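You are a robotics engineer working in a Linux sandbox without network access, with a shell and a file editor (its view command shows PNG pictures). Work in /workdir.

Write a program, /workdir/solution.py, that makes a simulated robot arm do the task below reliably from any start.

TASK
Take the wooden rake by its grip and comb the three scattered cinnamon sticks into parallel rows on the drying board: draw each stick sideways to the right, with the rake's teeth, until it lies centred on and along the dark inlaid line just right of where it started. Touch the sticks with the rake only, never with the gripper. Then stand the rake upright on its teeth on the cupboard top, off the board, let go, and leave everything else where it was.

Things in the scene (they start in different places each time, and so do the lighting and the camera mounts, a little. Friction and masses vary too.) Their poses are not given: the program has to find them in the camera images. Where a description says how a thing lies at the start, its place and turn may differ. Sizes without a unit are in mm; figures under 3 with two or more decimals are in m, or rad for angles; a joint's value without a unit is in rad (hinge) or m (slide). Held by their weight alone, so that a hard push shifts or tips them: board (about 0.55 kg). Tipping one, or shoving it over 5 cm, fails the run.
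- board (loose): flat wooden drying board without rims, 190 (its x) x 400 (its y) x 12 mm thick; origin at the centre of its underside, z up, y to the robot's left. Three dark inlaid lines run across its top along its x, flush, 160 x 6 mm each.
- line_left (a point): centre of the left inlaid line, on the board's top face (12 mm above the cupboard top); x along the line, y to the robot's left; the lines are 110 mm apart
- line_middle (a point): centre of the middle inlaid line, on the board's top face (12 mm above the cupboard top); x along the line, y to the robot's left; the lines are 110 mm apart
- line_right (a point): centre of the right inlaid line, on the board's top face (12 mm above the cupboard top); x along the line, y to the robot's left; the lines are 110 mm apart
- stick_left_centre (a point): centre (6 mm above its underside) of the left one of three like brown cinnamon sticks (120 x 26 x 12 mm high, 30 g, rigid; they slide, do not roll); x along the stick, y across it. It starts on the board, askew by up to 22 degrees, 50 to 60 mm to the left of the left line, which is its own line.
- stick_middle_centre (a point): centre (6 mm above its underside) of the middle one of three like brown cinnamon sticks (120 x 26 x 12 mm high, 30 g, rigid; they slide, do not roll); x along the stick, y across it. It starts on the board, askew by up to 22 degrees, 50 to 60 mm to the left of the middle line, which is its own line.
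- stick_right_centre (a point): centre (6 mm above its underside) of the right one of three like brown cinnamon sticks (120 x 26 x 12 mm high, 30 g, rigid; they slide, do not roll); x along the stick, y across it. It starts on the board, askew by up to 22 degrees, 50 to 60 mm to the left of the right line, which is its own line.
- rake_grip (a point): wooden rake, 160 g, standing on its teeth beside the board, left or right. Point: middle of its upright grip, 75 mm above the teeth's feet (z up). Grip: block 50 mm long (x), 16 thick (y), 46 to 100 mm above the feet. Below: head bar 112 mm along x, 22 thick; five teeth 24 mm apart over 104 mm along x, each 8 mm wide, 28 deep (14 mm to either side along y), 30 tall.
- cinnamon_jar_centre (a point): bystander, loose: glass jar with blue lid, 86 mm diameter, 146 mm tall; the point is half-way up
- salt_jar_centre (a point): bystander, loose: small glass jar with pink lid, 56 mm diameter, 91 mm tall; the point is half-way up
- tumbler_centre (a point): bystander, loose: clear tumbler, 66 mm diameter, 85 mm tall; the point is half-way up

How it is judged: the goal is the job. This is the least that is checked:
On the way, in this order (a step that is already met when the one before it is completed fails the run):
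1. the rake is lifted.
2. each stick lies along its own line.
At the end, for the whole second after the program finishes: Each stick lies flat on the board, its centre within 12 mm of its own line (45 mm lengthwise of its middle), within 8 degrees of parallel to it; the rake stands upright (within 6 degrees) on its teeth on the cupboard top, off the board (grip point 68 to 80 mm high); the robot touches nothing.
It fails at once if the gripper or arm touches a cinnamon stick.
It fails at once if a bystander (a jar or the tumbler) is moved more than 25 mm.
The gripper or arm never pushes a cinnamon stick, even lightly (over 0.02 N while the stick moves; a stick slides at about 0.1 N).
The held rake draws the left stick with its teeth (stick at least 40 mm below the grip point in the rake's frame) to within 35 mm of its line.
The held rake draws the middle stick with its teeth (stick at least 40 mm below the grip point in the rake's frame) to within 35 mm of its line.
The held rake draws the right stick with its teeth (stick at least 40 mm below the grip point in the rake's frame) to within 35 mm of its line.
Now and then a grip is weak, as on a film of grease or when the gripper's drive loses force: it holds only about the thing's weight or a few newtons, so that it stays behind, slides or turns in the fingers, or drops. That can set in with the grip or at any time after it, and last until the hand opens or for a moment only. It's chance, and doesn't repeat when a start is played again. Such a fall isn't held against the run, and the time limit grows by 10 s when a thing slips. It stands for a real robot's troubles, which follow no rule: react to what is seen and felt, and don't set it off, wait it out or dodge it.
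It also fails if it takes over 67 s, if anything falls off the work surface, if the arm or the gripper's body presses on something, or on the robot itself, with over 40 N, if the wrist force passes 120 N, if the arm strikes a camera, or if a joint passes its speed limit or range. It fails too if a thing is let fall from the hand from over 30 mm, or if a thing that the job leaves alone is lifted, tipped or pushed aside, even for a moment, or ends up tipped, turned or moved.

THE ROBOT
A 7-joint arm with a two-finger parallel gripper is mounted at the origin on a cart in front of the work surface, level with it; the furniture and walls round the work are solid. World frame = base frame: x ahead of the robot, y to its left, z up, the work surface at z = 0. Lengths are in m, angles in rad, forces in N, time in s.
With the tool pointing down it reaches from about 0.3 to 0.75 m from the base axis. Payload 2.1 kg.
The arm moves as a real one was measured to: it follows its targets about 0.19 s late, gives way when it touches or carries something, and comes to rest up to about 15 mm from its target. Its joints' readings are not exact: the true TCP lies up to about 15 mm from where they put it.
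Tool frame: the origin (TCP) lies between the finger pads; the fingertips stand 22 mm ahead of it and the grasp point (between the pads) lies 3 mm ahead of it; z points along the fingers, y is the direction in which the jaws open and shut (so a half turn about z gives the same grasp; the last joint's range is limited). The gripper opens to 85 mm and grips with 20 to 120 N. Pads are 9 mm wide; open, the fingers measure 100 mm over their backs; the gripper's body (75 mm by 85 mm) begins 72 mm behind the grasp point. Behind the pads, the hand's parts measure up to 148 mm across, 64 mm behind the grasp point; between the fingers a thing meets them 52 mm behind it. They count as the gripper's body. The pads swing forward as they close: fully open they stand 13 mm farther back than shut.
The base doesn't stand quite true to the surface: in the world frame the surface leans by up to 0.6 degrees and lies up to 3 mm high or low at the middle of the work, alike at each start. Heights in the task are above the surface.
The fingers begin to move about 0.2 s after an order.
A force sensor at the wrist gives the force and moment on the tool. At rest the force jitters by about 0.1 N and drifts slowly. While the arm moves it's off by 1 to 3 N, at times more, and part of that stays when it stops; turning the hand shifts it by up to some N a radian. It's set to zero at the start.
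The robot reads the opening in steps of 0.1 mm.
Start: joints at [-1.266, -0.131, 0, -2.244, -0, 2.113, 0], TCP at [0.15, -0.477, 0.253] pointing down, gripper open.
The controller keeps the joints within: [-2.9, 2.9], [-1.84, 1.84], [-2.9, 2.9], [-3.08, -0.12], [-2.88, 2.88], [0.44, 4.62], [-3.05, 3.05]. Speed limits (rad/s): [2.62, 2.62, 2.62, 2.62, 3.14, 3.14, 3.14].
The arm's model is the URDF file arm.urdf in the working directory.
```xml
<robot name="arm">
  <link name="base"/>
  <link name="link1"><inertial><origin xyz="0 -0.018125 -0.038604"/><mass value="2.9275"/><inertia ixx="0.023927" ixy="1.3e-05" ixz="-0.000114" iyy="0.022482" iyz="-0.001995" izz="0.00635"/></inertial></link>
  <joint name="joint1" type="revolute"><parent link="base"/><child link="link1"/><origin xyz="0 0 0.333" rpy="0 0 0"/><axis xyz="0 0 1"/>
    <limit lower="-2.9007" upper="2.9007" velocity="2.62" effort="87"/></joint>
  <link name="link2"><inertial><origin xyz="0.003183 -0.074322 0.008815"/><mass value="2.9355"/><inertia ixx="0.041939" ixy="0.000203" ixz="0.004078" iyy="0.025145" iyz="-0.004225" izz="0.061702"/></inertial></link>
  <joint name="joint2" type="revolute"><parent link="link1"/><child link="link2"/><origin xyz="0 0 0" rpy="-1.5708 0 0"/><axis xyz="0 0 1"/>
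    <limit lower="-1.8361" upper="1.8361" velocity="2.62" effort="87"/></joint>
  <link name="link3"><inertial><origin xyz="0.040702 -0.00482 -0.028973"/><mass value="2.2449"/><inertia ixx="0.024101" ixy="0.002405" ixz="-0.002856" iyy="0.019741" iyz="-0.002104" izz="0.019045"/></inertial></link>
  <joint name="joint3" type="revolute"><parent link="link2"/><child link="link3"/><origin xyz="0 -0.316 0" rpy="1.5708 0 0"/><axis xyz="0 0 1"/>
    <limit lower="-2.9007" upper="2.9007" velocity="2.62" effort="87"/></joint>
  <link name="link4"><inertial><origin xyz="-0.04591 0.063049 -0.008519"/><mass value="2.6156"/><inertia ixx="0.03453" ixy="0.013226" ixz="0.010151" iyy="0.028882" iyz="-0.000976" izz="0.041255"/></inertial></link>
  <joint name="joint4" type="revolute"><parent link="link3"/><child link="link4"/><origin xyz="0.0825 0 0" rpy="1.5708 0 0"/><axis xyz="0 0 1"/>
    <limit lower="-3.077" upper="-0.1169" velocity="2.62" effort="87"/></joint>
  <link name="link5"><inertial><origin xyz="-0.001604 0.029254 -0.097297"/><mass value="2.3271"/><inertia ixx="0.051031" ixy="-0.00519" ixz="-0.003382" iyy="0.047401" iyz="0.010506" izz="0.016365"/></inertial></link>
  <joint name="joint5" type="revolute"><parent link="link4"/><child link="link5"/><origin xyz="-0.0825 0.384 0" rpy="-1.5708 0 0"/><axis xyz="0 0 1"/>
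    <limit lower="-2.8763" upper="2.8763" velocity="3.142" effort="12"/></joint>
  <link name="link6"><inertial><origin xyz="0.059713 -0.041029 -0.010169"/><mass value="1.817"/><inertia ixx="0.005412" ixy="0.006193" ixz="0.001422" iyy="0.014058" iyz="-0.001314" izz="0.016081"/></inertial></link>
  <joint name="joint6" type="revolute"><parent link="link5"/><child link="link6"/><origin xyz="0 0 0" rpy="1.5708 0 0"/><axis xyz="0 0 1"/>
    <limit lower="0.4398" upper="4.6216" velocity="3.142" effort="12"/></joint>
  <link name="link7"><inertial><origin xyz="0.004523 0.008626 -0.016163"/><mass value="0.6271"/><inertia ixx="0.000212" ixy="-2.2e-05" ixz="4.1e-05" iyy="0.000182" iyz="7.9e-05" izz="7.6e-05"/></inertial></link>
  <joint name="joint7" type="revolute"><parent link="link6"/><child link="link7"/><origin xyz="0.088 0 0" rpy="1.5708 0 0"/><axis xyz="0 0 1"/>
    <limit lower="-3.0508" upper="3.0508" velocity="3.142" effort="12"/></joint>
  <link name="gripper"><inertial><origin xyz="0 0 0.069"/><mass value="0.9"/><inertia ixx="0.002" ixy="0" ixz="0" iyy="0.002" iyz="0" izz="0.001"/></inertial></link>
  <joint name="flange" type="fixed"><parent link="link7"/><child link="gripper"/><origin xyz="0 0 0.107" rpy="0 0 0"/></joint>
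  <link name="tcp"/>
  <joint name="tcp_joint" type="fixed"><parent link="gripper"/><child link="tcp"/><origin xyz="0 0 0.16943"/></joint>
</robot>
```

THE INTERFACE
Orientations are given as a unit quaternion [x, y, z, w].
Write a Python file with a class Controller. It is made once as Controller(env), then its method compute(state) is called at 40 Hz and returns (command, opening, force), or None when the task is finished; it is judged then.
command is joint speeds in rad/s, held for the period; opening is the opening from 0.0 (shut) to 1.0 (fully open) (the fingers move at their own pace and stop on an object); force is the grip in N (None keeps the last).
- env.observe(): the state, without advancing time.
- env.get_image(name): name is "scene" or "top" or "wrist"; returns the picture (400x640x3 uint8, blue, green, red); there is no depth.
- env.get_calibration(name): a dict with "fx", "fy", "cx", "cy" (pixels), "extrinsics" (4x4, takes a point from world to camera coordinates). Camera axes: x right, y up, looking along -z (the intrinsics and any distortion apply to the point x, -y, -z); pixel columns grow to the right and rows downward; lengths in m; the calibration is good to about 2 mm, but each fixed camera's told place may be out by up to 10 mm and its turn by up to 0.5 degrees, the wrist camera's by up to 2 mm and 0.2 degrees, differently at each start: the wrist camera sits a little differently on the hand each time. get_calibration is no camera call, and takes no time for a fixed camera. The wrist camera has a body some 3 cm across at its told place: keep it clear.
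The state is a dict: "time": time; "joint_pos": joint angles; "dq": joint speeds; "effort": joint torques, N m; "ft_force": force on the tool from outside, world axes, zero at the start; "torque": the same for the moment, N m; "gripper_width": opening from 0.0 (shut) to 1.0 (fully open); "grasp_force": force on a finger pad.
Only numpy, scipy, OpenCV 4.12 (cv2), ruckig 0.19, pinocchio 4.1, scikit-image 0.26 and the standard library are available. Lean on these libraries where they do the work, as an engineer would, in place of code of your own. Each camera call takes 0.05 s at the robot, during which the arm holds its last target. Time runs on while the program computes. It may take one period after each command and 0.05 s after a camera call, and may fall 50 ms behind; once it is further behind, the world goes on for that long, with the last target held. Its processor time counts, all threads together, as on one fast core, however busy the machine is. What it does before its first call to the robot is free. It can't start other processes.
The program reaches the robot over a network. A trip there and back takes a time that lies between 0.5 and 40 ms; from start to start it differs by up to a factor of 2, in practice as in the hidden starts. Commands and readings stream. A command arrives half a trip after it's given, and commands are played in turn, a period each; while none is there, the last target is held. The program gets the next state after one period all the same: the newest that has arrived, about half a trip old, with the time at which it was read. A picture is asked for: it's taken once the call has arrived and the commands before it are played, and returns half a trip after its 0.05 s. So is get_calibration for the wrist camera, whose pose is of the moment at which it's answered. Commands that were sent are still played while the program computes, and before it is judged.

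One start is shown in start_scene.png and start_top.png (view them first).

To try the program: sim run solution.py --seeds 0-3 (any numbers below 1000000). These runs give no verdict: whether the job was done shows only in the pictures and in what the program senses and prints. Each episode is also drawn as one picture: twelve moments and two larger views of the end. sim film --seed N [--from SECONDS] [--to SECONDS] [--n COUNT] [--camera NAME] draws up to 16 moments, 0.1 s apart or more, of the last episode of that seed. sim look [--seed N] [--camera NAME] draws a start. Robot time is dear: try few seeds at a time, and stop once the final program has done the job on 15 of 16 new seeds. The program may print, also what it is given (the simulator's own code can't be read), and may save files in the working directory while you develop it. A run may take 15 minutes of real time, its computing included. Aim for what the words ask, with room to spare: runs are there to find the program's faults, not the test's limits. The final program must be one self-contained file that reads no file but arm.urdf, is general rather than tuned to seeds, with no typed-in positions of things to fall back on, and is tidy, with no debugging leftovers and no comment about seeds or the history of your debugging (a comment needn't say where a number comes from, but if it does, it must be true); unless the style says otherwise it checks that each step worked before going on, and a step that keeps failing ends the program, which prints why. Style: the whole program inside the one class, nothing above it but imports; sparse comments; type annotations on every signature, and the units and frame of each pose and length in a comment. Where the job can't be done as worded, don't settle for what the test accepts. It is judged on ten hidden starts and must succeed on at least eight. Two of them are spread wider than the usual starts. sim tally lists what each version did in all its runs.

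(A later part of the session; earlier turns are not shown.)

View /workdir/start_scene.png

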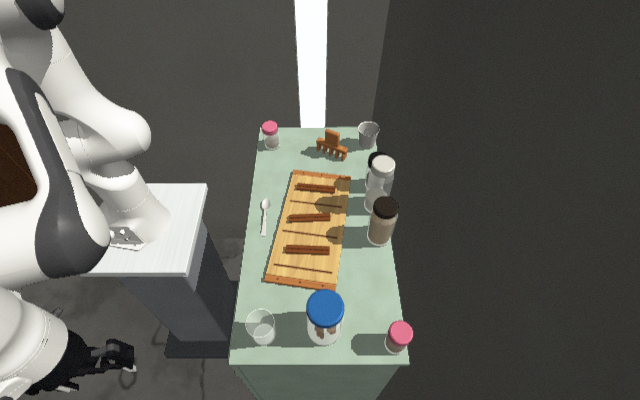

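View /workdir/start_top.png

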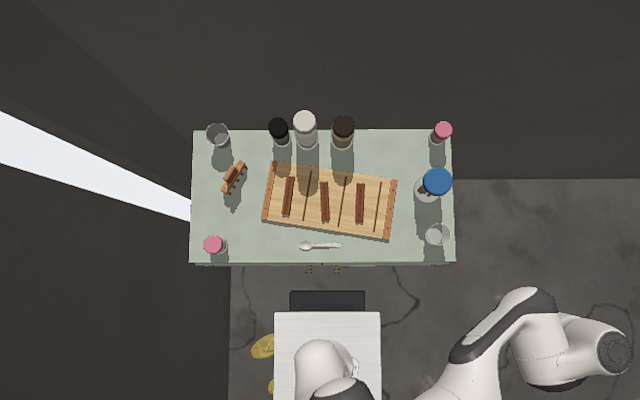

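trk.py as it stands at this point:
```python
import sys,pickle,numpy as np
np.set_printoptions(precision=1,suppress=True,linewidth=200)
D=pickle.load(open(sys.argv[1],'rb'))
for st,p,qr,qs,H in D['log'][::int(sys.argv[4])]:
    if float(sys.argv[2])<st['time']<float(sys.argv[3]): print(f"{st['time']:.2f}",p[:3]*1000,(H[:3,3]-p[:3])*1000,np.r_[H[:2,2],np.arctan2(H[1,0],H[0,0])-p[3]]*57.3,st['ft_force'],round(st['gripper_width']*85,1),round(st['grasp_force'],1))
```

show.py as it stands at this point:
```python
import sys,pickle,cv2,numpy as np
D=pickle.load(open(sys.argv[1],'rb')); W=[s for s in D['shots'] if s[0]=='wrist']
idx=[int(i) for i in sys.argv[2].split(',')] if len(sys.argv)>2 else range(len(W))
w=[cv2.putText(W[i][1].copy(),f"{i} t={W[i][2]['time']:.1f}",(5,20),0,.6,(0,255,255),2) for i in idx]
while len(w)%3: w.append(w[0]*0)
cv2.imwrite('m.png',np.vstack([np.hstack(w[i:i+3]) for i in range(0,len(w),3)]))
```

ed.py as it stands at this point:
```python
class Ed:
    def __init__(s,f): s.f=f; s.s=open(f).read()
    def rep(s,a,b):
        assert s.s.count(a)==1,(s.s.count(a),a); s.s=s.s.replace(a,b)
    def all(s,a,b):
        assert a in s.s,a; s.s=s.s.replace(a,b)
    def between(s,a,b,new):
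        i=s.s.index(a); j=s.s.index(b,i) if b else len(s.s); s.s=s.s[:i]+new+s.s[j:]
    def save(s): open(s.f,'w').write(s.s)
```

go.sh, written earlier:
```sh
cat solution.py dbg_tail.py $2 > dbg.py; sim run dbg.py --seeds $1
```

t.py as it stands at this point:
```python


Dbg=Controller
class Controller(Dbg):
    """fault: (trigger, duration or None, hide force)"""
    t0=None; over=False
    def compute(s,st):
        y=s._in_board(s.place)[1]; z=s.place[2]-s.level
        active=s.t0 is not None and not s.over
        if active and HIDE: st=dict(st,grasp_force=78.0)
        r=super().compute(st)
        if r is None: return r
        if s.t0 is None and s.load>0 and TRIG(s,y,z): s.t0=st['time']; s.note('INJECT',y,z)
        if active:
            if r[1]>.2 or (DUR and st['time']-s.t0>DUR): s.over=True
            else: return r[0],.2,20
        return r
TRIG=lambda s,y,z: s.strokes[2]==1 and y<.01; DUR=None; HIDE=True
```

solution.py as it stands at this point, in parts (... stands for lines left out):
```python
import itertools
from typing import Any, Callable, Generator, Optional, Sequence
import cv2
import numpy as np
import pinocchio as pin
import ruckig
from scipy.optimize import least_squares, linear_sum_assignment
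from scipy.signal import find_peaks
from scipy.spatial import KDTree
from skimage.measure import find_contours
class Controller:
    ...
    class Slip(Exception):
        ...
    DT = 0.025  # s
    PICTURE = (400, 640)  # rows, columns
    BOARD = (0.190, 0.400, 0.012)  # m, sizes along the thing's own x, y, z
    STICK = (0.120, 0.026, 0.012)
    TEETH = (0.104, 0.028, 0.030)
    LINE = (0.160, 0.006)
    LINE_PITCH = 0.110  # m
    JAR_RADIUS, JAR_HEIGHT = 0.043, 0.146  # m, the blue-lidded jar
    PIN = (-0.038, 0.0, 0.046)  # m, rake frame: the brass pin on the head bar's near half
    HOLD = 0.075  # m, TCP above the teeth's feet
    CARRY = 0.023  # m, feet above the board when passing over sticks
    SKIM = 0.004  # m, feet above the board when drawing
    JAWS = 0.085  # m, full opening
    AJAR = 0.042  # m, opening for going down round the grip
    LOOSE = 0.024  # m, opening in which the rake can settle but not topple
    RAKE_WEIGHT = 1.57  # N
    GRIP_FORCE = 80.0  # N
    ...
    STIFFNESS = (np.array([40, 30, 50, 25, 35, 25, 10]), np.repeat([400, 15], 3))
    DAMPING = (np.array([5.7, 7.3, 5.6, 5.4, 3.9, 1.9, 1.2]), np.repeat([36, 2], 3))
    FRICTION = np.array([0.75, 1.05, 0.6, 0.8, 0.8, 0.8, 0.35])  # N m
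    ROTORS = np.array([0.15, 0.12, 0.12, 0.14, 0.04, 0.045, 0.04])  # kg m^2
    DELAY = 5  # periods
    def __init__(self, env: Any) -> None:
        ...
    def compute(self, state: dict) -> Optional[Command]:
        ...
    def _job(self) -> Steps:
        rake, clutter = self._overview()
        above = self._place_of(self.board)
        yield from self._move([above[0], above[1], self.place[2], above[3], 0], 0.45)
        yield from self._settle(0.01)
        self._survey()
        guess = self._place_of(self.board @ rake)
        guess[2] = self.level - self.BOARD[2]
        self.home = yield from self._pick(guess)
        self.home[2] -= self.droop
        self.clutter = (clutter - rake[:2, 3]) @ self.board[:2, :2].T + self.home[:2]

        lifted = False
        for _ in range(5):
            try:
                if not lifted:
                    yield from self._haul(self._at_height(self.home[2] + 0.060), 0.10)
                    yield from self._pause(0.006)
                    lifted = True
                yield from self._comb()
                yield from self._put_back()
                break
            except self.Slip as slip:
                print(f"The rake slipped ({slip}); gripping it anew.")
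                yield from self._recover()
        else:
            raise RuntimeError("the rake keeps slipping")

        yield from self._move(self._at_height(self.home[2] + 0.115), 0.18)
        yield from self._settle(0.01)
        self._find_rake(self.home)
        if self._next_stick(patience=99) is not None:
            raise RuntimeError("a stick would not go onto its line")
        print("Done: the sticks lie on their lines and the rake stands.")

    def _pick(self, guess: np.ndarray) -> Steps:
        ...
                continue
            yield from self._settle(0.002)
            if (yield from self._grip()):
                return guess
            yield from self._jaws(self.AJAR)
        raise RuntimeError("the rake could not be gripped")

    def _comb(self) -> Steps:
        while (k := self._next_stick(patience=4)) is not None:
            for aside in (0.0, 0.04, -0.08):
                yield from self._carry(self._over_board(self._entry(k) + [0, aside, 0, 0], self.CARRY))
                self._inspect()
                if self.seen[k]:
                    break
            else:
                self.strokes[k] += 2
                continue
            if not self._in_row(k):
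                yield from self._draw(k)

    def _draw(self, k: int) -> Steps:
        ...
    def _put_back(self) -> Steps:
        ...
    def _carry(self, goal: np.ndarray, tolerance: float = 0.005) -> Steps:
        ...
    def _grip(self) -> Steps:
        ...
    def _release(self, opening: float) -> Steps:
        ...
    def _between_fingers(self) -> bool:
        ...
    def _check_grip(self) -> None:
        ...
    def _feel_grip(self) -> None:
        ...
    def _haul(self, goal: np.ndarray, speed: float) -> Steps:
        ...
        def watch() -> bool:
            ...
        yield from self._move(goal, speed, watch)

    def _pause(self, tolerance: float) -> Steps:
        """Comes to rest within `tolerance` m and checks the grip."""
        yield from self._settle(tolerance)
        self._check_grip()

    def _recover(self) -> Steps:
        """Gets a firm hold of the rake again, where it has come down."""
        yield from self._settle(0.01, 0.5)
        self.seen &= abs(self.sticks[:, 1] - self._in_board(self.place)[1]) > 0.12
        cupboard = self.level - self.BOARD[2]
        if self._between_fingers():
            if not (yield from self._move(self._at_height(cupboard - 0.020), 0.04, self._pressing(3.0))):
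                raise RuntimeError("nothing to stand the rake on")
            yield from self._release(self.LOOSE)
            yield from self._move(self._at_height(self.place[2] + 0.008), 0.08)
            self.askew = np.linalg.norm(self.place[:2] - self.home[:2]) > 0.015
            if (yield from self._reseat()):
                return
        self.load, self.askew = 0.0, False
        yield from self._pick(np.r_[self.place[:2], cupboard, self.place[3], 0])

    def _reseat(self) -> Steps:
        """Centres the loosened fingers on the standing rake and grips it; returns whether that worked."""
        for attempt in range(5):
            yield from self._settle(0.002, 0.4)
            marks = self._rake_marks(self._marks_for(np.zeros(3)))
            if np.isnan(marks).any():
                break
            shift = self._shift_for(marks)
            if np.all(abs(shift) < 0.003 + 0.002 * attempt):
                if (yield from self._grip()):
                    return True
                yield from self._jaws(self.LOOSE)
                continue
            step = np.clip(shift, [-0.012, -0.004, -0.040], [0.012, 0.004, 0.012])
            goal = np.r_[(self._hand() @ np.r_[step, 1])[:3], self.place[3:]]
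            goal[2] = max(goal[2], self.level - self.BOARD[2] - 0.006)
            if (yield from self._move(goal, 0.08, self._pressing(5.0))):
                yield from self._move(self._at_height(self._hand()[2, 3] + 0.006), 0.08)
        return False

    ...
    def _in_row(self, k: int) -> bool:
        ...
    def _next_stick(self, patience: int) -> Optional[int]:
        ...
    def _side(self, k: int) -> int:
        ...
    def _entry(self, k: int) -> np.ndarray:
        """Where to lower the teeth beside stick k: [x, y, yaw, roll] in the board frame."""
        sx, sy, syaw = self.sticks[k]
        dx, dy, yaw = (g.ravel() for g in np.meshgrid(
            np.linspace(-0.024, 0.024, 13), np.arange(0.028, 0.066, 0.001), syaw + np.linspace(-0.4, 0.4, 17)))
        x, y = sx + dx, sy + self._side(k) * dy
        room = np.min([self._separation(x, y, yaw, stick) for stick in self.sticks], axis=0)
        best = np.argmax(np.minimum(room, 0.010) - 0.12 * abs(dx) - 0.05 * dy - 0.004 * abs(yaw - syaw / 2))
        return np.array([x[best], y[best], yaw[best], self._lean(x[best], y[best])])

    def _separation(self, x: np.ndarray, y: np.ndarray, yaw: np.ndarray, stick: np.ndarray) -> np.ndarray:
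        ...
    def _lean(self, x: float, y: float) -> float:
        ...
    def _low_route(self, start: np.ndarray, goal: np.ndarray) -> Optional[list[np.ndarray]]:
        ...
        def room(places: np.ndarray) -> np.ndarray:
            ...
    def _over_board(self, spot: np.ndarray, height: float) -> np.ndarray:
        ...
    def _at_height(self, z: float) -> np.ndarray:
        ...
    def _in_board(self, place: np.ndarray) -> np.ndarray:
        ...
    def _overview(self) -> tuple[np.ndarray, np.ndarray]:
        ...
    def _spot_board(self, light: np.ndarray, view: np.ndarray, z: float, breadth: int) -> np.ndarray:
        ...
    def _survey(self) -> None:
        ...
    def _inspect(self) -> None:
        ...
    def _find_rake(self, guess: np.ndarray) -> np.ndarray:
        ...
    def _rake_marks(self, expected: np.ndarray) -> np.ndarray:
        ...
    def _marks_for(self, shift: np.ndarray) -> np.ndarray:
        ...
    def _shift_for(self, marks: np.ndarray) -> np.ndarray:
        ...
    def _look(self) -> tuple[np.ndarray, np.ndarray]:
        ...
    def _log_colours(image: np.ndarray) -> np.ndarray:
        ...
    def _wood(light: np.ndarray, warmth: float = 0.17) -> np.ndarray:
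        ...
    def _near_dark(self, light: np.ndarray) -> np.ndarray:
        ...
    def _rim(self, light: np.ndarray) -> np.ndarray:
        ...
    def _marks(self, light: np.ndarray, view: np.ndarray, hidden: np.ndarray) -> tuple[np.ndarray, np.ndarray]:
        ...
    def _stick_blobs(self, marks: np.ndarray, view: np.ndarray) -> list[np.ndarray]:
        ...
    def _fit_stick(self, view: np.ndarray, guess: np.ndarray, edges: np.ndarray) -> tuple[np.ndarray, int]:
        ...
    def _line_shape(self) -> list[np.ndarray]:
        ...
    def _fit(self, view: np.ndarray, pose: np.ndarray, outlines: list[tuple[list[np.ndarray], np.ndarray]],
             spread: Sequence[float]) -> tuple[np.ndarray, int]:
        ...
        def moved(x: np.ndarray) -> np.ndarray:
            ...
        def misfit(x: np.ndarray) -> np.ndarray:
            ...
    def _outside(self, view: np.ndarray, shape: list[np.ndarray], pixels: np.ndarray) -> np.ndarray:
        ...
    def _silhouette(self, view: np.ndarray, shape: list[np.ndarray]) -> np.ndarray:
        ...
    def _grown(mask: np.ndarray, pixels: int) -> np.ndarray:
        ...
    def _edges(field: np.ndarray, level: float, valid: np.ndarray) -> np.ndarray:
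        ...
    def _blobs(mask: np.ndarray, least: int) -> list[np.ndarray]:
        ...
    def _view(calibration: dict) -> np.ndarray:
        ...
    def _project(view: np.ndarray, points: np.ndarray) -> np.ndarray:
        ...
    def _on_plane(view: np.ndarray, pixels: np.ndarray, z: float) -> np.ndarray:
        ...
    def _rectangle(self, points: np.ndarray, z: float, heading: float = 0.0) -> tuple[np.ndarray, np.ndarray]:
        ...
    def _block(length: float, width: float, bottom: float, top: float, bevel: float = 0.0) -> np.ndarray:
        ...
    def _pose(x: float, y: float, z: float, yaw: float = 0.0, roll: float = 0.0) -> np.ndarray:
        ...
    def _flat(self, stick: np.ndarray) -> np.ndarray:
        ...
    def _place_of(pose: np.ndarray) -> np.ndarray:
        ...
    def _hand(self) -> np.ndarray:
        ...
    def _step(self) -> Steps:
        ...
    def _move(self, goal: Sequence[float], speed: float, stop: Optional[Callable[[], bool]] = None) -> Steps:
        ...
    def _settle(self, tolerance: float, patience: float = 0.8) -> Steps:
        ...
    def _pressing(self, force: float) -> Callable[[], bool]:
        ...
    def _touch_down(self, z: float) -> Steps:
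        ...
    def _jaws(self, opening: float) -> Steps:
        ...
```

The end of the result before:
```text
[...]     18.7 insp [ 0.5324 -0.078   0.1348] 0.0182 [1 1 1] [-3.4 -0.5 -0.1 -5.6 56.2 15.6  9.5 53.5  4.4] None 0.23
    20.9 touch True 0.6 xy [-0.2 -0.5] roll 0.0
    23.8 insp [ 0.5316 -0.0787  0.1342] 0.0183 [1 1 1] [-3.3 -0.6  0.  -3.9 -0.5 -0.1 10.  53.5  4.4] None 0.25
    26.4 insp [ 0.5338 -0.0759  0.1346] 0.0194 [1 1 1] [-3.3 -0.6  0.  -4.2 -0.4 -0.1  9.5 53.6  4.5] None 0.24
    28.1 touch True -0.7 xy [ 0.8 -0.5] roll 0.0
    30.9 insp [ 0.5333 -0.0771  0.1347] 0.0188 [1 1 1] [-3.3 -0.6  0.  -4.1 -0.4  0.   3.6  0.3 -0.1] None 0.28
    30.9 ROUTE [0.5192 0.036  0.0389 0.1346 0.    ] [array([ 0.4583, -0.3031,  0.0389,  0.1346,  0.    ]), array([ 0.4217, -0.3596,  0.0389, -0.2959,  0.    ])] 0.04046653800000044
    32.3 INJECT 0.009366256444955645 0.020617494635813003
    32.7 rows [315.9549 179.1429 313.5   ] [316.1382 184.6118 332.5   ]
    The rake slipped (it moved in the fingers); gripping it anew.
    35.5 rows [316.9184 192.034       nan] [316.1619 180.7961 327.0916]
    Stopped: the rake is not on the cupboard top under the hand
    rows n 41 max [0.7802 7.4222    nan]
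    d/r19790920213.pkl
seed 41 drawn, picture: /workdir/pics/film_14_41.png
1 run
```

```bash
cd /workdir; python trk.py d/r19514326201.pkl 6.8 12 5; echo; python trk.py d/r19790920213.pkl 32 36 6; python show.py d/r19790920213.pkl -4,-3,-2,-1;  sim film --seed 42 --from 7 --to 10 --n 8 --camera wrist
```

View /workdir/m.png

View /workdir/pics/film_13_42.png

```text
6.93 [ 620.4 -278.7   40.1] [ 0.9 -0.5 -0.4] [-0.2  0.1  0. ] [-0.2 -0.  -1.8] 14.1 77.9
7.06 [ 620.4 -278.7   52.6] [ 0.6 -0.3 -7.7] [-0.2  0.1  0. ] [-0.2 -0.1 -2. ] 14.1 77.9
7.18 [ 620.4 -278.7   62.6] [  0.2  -0.1 -12.9] [-0.1  0.   0. ] [-0.1 -0.3 -2.3] 14.1 77.9
7.40 [ 620.4 -278.7   67.3] [ 0.5 -0.3 -6. ] [ 0. -0.  0.] [-0.2  0.3 -1.2] 14.1 77.9
7.53 [ 620.4 -278.7   67.3] [ 1.3 -0.6 -2.2] [-0.1  0.   0. ] [-0.2 -0.4 -0.3] 16.9 0.0
7.65 [ 620.4 -278.7   66.3] [ 1.5 -0.7 -0.3] [-0.2  0.   0. ] [-0.3  0.1 -0.4] 16.9 0.0
7.78 [ 620.4 -278.7   62.3] [ 1.5 -0.7  3.8] [-0.2  0.1  0. ] [-0.6 -0.2 -0.3] 6.1 0.0
7.90 [ 620.4 -278.7   57.3] [ 0.7 -0.4  7. ] [-0.1  0.   0. ] [-0.2  0.1  0.5] 0.0 0.0
8.03 [ 620.4 -278.7   52.3] [ 0.2 -0.1  8. ] [-0.  0.  0.] [-0.3 -0.4  0. ] 0.0 0.0
8.15 [ 620.4 -278.7   47.3] [-0.2  0.   8.2] [-0. -0.  0.] [-0.8  0.3  0.3] 0.0 0.0
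8.28 [ 620.4 -278.7   42.3] [-0.4  0.1  7.6] [-0. -0.  0.] [-0.2 -0.2 -0. ] 0.0 0.0
8.40 [ 620.4 -278.7   37.3] [-0.4  0.1  6.8] [-0. -0.  0.] [-0.4 -0.3 -0.2] 0.0 0.0
8.53 [ 620.4 -278.7   32.3] [-0.4  0.1  6.2] [ 0. -0.  0.] [-0.5  0.6 -0.3] 0.0 0.0
8.65 [ 620.4 -278.7   27.3] [-0.3  0.1  5.7] [ 0. -0.  0.] [-0.5  0.5  0.1] 0.0 0.0
8.78 [ 620.4 -278.7   22.3] [-0.2  0.   5.5] [ 0. -0.  0.] [-0.6  0.1 -0.2] 0.0 0.0
8.90 [ 620.4 -278.7   17.3] [-0.1 -0.   5.4] [ 0. -0.  0.] [-0.2  0.1  0. ] 0.0 0.0
9.03 [ 620.4 -278.7   12.3] [ 0.  -0.1  5.4] [-0. -0.  0.] [-0.2  0.4  0.2] 0.0 0.0
9.15 [ 620.4 -278.7    7.3] [ 0.1 -0.1  5.3] [-0. -0.  0.] [0.3 0.  0.2] 0.0 0.0
9.28 [ 620.4 -278.7    2.3] [ 0.1 -0.1  5.3] [-0. -0.  0.] [-0.4  0.1 -0.2] 0.0 0.0
9.40 [ 620.4 -278.7   -2.7] [ 0.2 -0.1  5.3] [-0. -0.  0.] [ 0.1 -0.3  0.2] 0.0 0.0
9.53 [ 620.4 -278.7   -7.7] [ 0.2 -0.1  5.3] [-0. -0.  0.] [-0.8  0.1  0.2] 0.0 0.0
9.65 [ 620.4 -278.7  -12.7] [ 0.3 -0.1  5.2] [-0. -0.  0.] [-0.7  0.2  0. ] 0.0 0.0
9.78 [ 620.4 -278.7  -16. ] [ 0.3 -0.1  3.5] [-0. -0.  0.] [-0.4  0.1  0.1] 0.0 0.0
9.90 [ 620.4 -278.7  -16.5] [ 0.3 -0.1  0.1] [-0. -0.  0.] [-0.2  0.2 -0.1] 0.0 0.0

32.06 [501.7 -61.4  39.4] [ 2.6 19.4  0. ] [ 0.1 -0.  -0. ] [-0.2 -0.8 -1.6] 14.1 78.1
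32.31 [497.9 -82.4  39.4] [ 1.6 10.  -0.1] [ 0.1 -0.   0. ] [ 0.  -1.9 -1.7] 14.1 78.0
32.46 [ 494.1 -103.4   39.3] [ 2.9 15.8 -0.1] [ 0.1 -0.  -0.1] [-0.1 -1.  -2.2] 14.1 78.0
32.71 [ 492.3 -113.9   39.3] [1.6 1.1 1.2] [-0.1  0.   0.1] [-0.3 -1.2 -0.2] 16.9 78.0
32.86 [ 492.3 -113.9   39.2] [ 0.7 -7.9  2.3] [-0.2  0.1 -0.1] [-0.7 -1.8  0.3] 16.9 78.0
33.01 [ 492.3 -113.9   36.2] [2.6 0.8 5.2] [-0.2  0.   0.2] [-0.5 -1.3  1.6] 16.9 78.0
33.16 [ 492.3 -113.9   30.3] [4.2 5.3 9.4] [-0.4  0.1  0.3] [ 0.3 -1.2  1.9] 16.9 78.0
33.31 [ 492.3 -113.9   24.3] [ 4.4  4.8 10.8] [-0.6  0.1  0.3] [ 0.2 -2.   1.4] 16.9 78.0
33.46 [ 492.3 -113.9   18.3] [ 3.7  4.  10.6] [-0.6  0.1  0.2] [ 0.5 -1.8  0.5] 16.9 78.0
33.61 [ 492.3 -113.9   12.3] [1.7 3.6 8.3] [-0.3  0.1  0.1] [-0.1 -1.1  0.1] 16.9 78.0
33.76 [ 492.3 -113.9    6.3] [0.3 3.5 5.8] [-0.  0.  0.] [-0.1 -0.7  0.3] 16.9 78.0
33.91 [ 492.3 -113.9    4.9] [1.  2.7 3.8] [-0.1  0.  -0.1] [-1.7 -0.3  6.3] 16.9 78.0
34.06 [ 492.3 -113.9    8. ] [1.2 2.5 0.9] [-0.2  0.  -0.1] [ 0.4 -0.4  0.8] 16.9 78.0
34.21 [ 492.3 -113.9    8.4] [1.1 2.4 0.5] [-0.1  0.  -0.1] [ 0.4 -0.4  0.8] 16.9 0.5
34.36 [ 492.3 -113.9    8.4] [1.  2.3 0.3] [-0.1  0.  -0.1] [ 0.8 -0.1  3.2] 16.9 1.7
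34.51 [ 492.3 -113.9    8.4] [0.8 2.1 0.2] [-0.1  0.  -0.1] [0.5 0.  2.1] 23.8 1.3
34.66 [ 492.3 -113.9    8.5] [0.7 1.6 0.1] [-0.1  0.  -0.1] [0.4 0.  2.4] 24.0 1.5
34.81 [ 492.3 -113.9   12.1] [ 0.6  1.3 -3.5] [-0.1  0.  -0.1] [ 0.1 -0.1  2.2] 24.0 1.6
34.96 [ 492.3 -113.9   16.2] [-1.1  0.9 -6.6] [ 0.1 -0.  -0.1] [ 0.1 -0.8 -0.1] 24.0 0.0
35.11 [ 492.3 -113.9   16.4] [-2.7 -0.  -5.7] [ 0.3 -0.1 -0.1] [ 0.1 -0.9 -0.3] 24.0 0.0
35.26 [ 492.3 -113.9   16.4] [-2.9 -0.  -5.7] [ 0.4 -0.1 -0.1] [ 0.3 -1.  -0.4] 24.0 0.0
35.41 [ 492.3 -113.9   16.4] [-2.4 -0.1 -5.3] [ 0.3 -0.1 -0.1] [-0.4 -0.8 -0.4] 24.0 0.0
35.65 [ 492.3 -113.9   17.7] [-1.1 -0.4 -4.9] [ 0.1 -0.  -0.1] [ 0.  -0.8 -0.2] 24.0 0.0
35.80 [ 492.3 -113.9   29.6] [ -1.2  -0.4 -14.6] [ 0.1 -0.  -0.1] [-0.3 -1.2 -0.5] 24.0 0.0
35.95 [ 492.3 -113.9   55.4] [ -1.   -0.5 -26.7] [ 0.2 -0.  -0.1] [-0.3 -1.  -1. ] 24.0 0.0
picture: /workdir/pics/part_1_42.png
```

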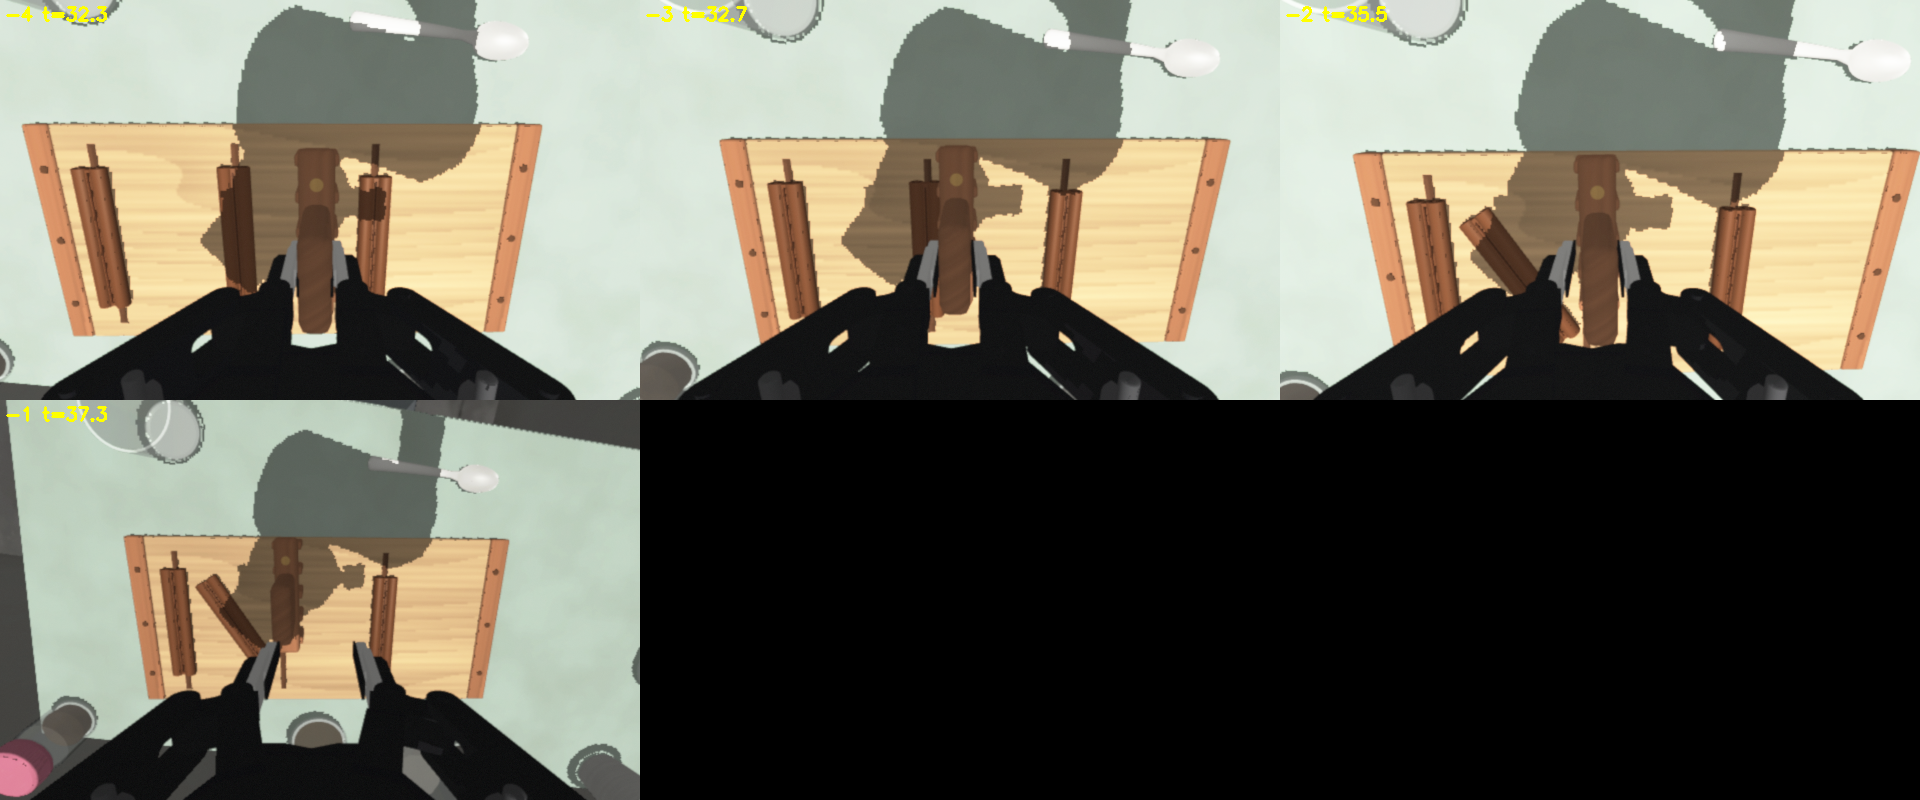

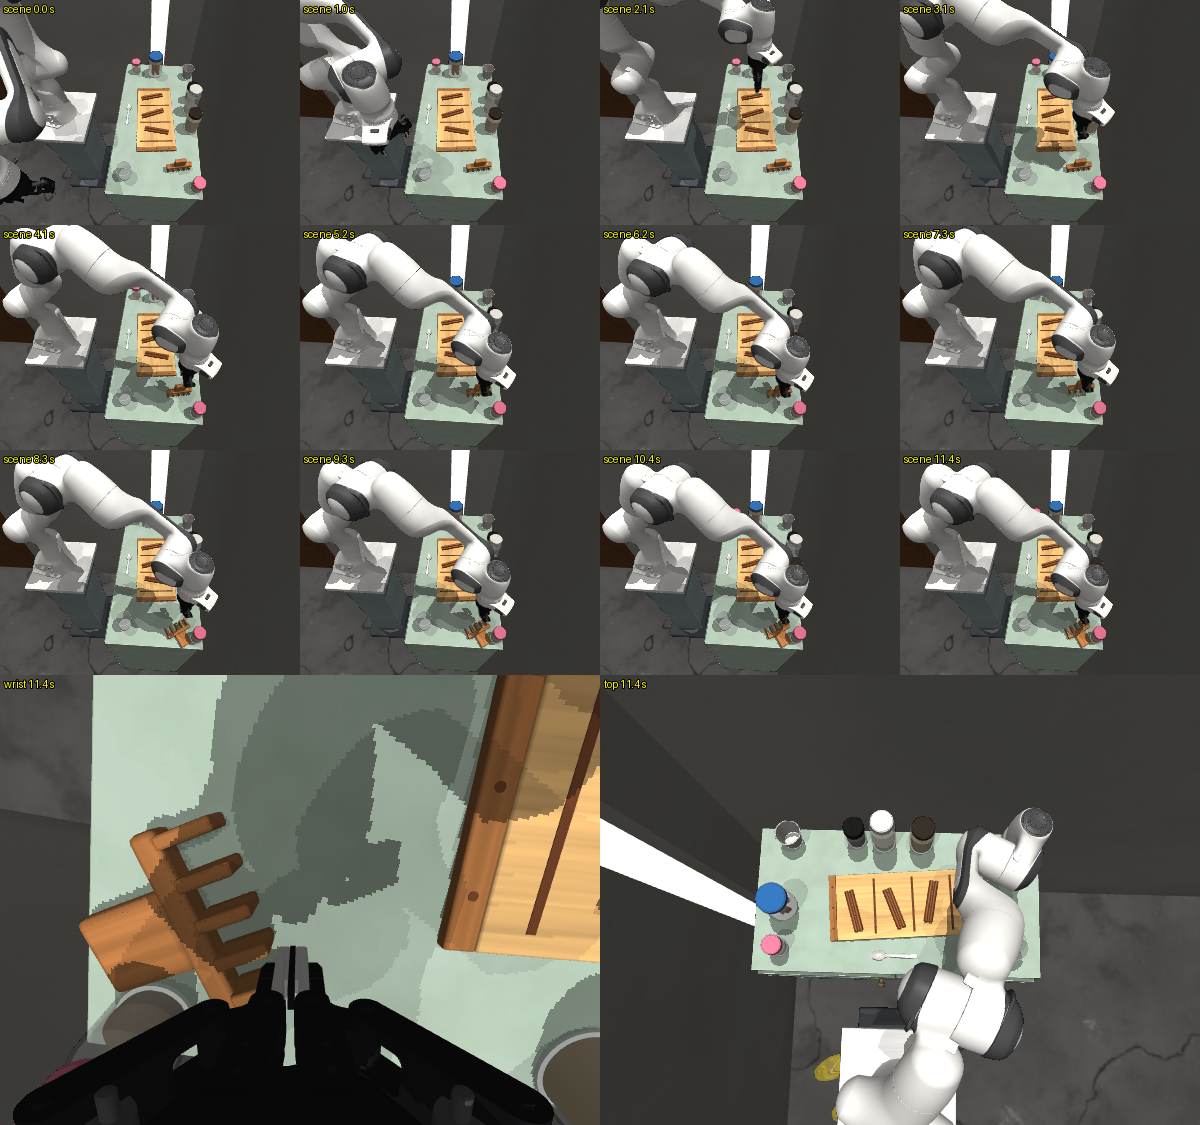

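View /workdir/pics/part_1_42.png

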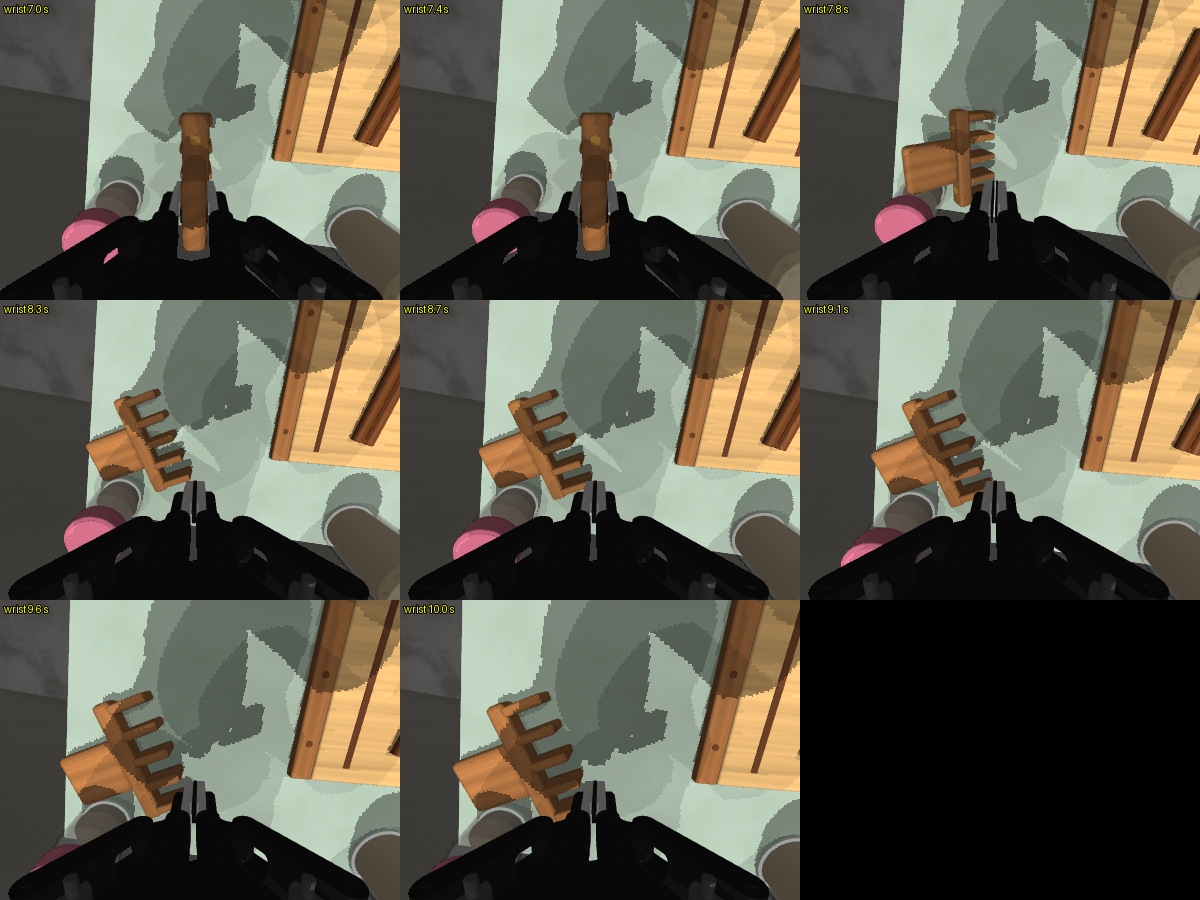

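```bash
cd /workdir; python - <<'E'
from ed import Ed
e=Ed('solution.py')
e.rep('''                    yield from self._haul(self._at_height(self.home[2] + 0.060), 0.10)
                    yield from self._pause(0.006)
''','''                    yield from self._lift()
''')
e.rep("    def _comb(self)",'''    def _lift(self) -> Steps:
        """Lifts the rake well clear, once the grip has proved itself just above the cupboard top."""
        yield from self._haul(self._at_height(self.home[2] + 0.022), 0.15)
        yield from self._pause(0.006)
        yield from self._haul(self._at_height(self.home[2] + 0.060), 0.15)

    def _comb(self)''')
e.between("    def _recover","    def _reseat",'''    def _recover(self) -> Steps:
        """Gets a firm hold of the rake again, where it has come down."""
        yield from self._settle(0.006, 0.5)
        across = self._in_board(self.place)[1]
        self.seen &= abs(self.sticks[:, 1] - across) > 0.15
        at_home = np.linalg.norm(self.place[:2] - self.home[:2]) < 0.015
        cupboard = self.level - self.BOARD[2]
        ground = cupboard if at_home or abs(across) > self.BOARD[1] / 2 + 0.06 else self.level
        pressing = self._pressing(2.5)
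        if self._between_fingers():
            yield from self._move(self._at_height(min(self.place[2], ground + 0.007)), 0.04,
                                  lambda: pressing() or not self._between_fingers())
        if self._between_fingers():
            yield from self._release(self.LOOSE)
            self.askew = not at_home
            if (yield from self._reseat()):
                return
        self.load, self.askew = 0.0, False
        yield from self._pick(np.r_[self.place[:2], cupboard, self.place[3], 0])

''')
e.rep('''            if np.isnan(marks).any():
                break
            shift = self._shift_for(marks)
            if np.all(abs(shift) < 0.003 + 0.002 * attempt):''','''            if np.isnan(marks[0]):
                break
            too_deep = np.isnan(marks[2])  # the hand's body hides the grip's end
            shift = np.array([0.004, 0, 0.008]) if too_deep else self._shift_for(marks)
            if not too_deep and np.all(abs(shift) < 0.003 + 0.002 * attempt):''')
e.rep("np.linspace(-0.024, 0.024, 13), np.arange(0.028, 0.066, 0.001), syaw + np.linspace(-0.4, 0.4, 17)","np.linspace(-0.040, 0.040, 17), np.arange(0.028, 0.066, 0.001), syaw + np.linspace(-0.4, 0.4, 13)")
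e.save()
E
(cat inj.py; echo "TRIG=lambda s,y,z: s.strokes[2]==1 and y<.01; DUR=None; HIDE=True") > t.py; sh go.sh 41 t.py | grep -v " top \| rake \["
(cat inj.py; echo "TRIG=lambda s,y,z: s.strokes[0]==0 and abs(y)<.29 and z<.03 and s.state['time']>9; DUR=None; HIDE=False") > t.py; sh go.sh 40 t.py | grep -v " top \| rake \["

```

```text
seed 41: ran (53.64 s, 0.29 s of it while the program computed)
  peaks (forces smoothed over 0.04 s; joint_speed as a share of its limit): {'wrist_N': 4.26, 'joint_speed': 0.4}
  printed:
    2.1 survey [ 0.5325 -0.0853  0.0179  0.1269  0.    ] [-0.0097  0.0199  0.9998] [ 0.0005 -0.0401] [ -5.  -96.2  20.7  -4.5  16.4  15.7  10.6 124.    4.4]
    6.2 rows [316.1382 184.6118 332.5   ] [317.2026 180.7966 327.092 ]
    6.2 grip True [1.9 0.  1.5] 78
    11.8 insp [ 0.5306 -0.0792  0.1349] 0.0185 [1 1 1] [-5.7 54.1 20.6 -5.6 55.8 15.6 10.1 53.4  4.3] None 0.27
    13.7 touch True -1.1 xy [ 0.2 -0.6] roll 0.0
    16.6 insp [ 0.5299 -0.0804  0.1333] 0.0187 [1 1 1] [-3.8 -0.2 -0.1 -5.6 55.9 15.6  9.8 53.2  4.4] None 0.24
    18.8 insp [ 0.5325 -0.078   0.1348] 0.0182 [1 1 1] [-3.9 -0.4 -0.  -5.7 56.2 15.6  9.5 53.5  4.4] None 0.29
    21.1 touch True 0.5 xy [-0.1 -0.5] roll 0.0
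    24.0 insp [ 0.5316 -0.0788  0.1341] 0.0184 [1 1 1] [-3.8 -0.4  0.1 -3.2 -0.4 -0.1 10.  53.4  4.4] None 0.25
    26.2 insp [ 0.5338 -0.0764  0.1345] 0.0192 [1 1 1] [-3.8 -0.4  0.1 -3.5 -0.4 -0.1  9.8 53.7  4.5] None 0.24
    28.1 touch True -0.6 xy [ 0.7 -0.5] roll 0.0
    30.9 insp [ 0.5333 -0.0771  0.1347] 0.0188 [1 1 1] [-3.8 -0.4  0.1 -3.5 -0.4 -0.   2.8 -0.2 -0.2] None 0.21
    30.9 ROUTE [0.5192 0.0355 0.039  0.1345 0.    ] [array([ 0.4583, -0.3032,  0.039 ,  0.1345,  0.    ]), array([ 0.4217, -0.3596,  0.039 , -0.2959,  0.    ])] 0.039938507000000456
    32.1 INJECT 0.00885685209241377 0.02055405917460781
    32.5 rows [315.1405 175.4711 301.5   ] [316.1382 184.6118 332.5   ]
    The rake slipped (it moved in the fingers); gripping it anew.
    34.5 rows [316.3066 175.8029 312.5   ] [316.1619 180.7961 327.0916]
    35.5 rows [315.898  182.9456 331.5   ] [316.1619 180.7961 327.0916]
    36.0 rows [314.7368 182.6513 330.5   ] [316.1619 180.7961 327.0916]
    36.0 grip True [0.8 0.  1.5] 78
    36.8 rows [314.755  182.6093      nan] [314.7368 182.6513 330.5   ]
    38.4 insp [ 0.5299 -0.0801  0.1326] 0.0188 [1 1 1] [ -3.8  -0.2  -0.1  -3.4 -13.2   0.2   2.8  -0.6  -0.2] None 0.27
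    39.4 insp [ 0.5303 -0.0798  0.1327] 0.0184 [1 1 1] [ -3.8  -0.3  -0.1  -3.  -13.1   0.2   2.9  -0.5  -0.1] None 0.22
    41.6 touch True -0.5 xy [ 0.8 -0.7] roll 0.0
    42.5 rows [314.5839 182.9933 330.5   ] [314.7778 180.7954 327.091 ]
    43.1 grip True [1.3 0.  0.1] 78
    45.6 insp [ 0.5303 -0.0792  0.1331] 0.0185 [1 1 1] [-3.9 -0.3 -0.1 -3.9  1.3  0.9  2.7 -0.5 -0.1] None 0.25
    46.9 rows [314.6486 182.9865 333.5   ] [314.6486 182.9865 329.5   ]
    50.0 touch True -1.4 xy [0.7 0.1] roll 0.0
    Done: the sticks lie on their lines and the rake stands.
    rows n 61 max [1.4013 9.1408    nan]
    d/r20229999118.pkl
seed 41 drawn, picture: /workdir/pics/film_15_41.png
1 run
seed 40: ran (57.89 s, 0.36 s of it while the program computed)
  peaks (forces smoothed over 0.04 s; joint_speed as a share of its limit): {'wrist_N': 3.55, 'joint_speed': 0.52}
  printed:
    2.1 survey [ 0.5161  0.0059  0.0148 -0.1782  0.    ] [-0.0134  0.0207  0.9997] [ 0.0005 -0.0401] [  4.3 -99.8  -7.9   3.4  17.4 -17.    6.  129.8  -7.1]
    6.4 rows [313.8133 178.9533 323.5   ] [317.2036 180.7988 327.0917]
    6.4 grip True [-0.7 -0.  -1.7] 78
    8.1 ROUTE [ 0.4363  0.3894  0.0395 -0.0207  0.    ] [array([ 0.5161,  0.3894,  0.0395, -0.2495,  0.    ]), array([ 0.5099, -0.0528,  0.0395, -0.2495,  0.    ])] 0.1594384549999992
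    11.1 INJECT 0.2877243755191195 0.02472644281189645
    The rake slipped (the grip went weak); gripping it anew.
    13.6 rows [314.4823 163.8298 292.5   ] [313.7574 180.7971 327.0904]
    14.9 grip True [0. 0. 1.] 78
    19.9 insp [ 0.5142  0.0136 -0.1719] 0.0158 [1 1 1] [  3.6  50.7  -7.8   2.5  57.3 -17.1   5.   59.3  -7.1] None 0.3
    22.1 touch True -2.4 xy [ 0.6 -0.3] roll 0.0
    23.5 grip True [ 0.3 -0.   0.6] 78
    The rake slipped (the grip went weak); gripping it anew.
    24.6 rows [314.4387 180.0387 320.5   ] [312.5034 180.7965 327.0899]
    25.5 rows [313.7875 183.575  331.5   ] [312.5034 180.7965 327.0899]
    26.1 rows [313.2222 183.1667 330.5   ] [312.5034 180.7965 327.0899]
    26.1 grip True [ 1.2 -0.   1. ] 78
    27.4 insp [ 0.5142  0.0135 -0.1717] 0.0157 [1 1 1] [  3.5  50.6  -7.8   2.4  57.3 -17.1   5.1  59.3  -7.1] None 0.24
    29.1 touch True -2.6 xy [0.8 0.6] roll 0.0
    30.0 rows [314.4085 182.9512 331.5   ] [313.2478 180.7968 327.0902]
    30.6 rows [313.4321 182.8642 330.5   ] [313.2478 180.7968 327.0902]
    30.6 grip True [0.9 0.  1.3] 78
    33.3 insp [ 0.5133  0.0132 -0.1711] 0.0158 [1 1 1] [  3.   -0.8   0.1   2.3  57.3 -17.1   5.1  59.   -7.1] None 0.21
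    35.7 insp [ 0.5157  0.0153 -0.1705] 0.0157 [1 1 1] [  3.1  -1.    0.1   2.7  57.7 -17.1   5.2  59.3  -7.1] None 0.31
    37.5 touch True -1.7 xy [ 0.6 -0.7] roll 0.0
    40.5 insp [ 0.515   0.0147 -0.1709] 0.0156 [1 1 1] [ 3.2 -0.9  0.1  4.5 -0.5  0.2  5.  59.3 -7.2] None 0.22
    42.9 insp [ 0.5168  0.0167 -0.1715] 0.0175 [1 1 1] [ 3.2 -0.9  0.1  4.5 -0.3  0.2  5.  59.4 -7.1] None 0.25
    45.2 touch True -1.0 xy [ 0.9 -0.2] roll 0.0
    48.1 insp [ 0.5164  0.0158 -0.1715] 0.0164 [1 1 1] [ 3.2 -0.9  0.1  4.5 -0.3  0.2  3.3 -0.1  0.1] None 0.31
    48.1 ROUTE [ 0.5366  0.1279  0.0354 -0.1715  0.    ] [array([ 0.5164,  0.3894,  0.0354, -0.1715,  0.    ]), array([ 0.4363,  0.3894,  0.0354, -0.0207,  0.    ])] 0.13067085800000022
    54.2 touch True 3.1 xy [1.1 0.3] roll 0.0
    Done: the sticks lie on their lines and the rake stands.
    rows n 70 max [ 2.2296 15.1235 31.    ]
    d/r20808944660.pkl
seed 40 drawn, picture: /workdir/pics/film_16_40.png
1 run
```

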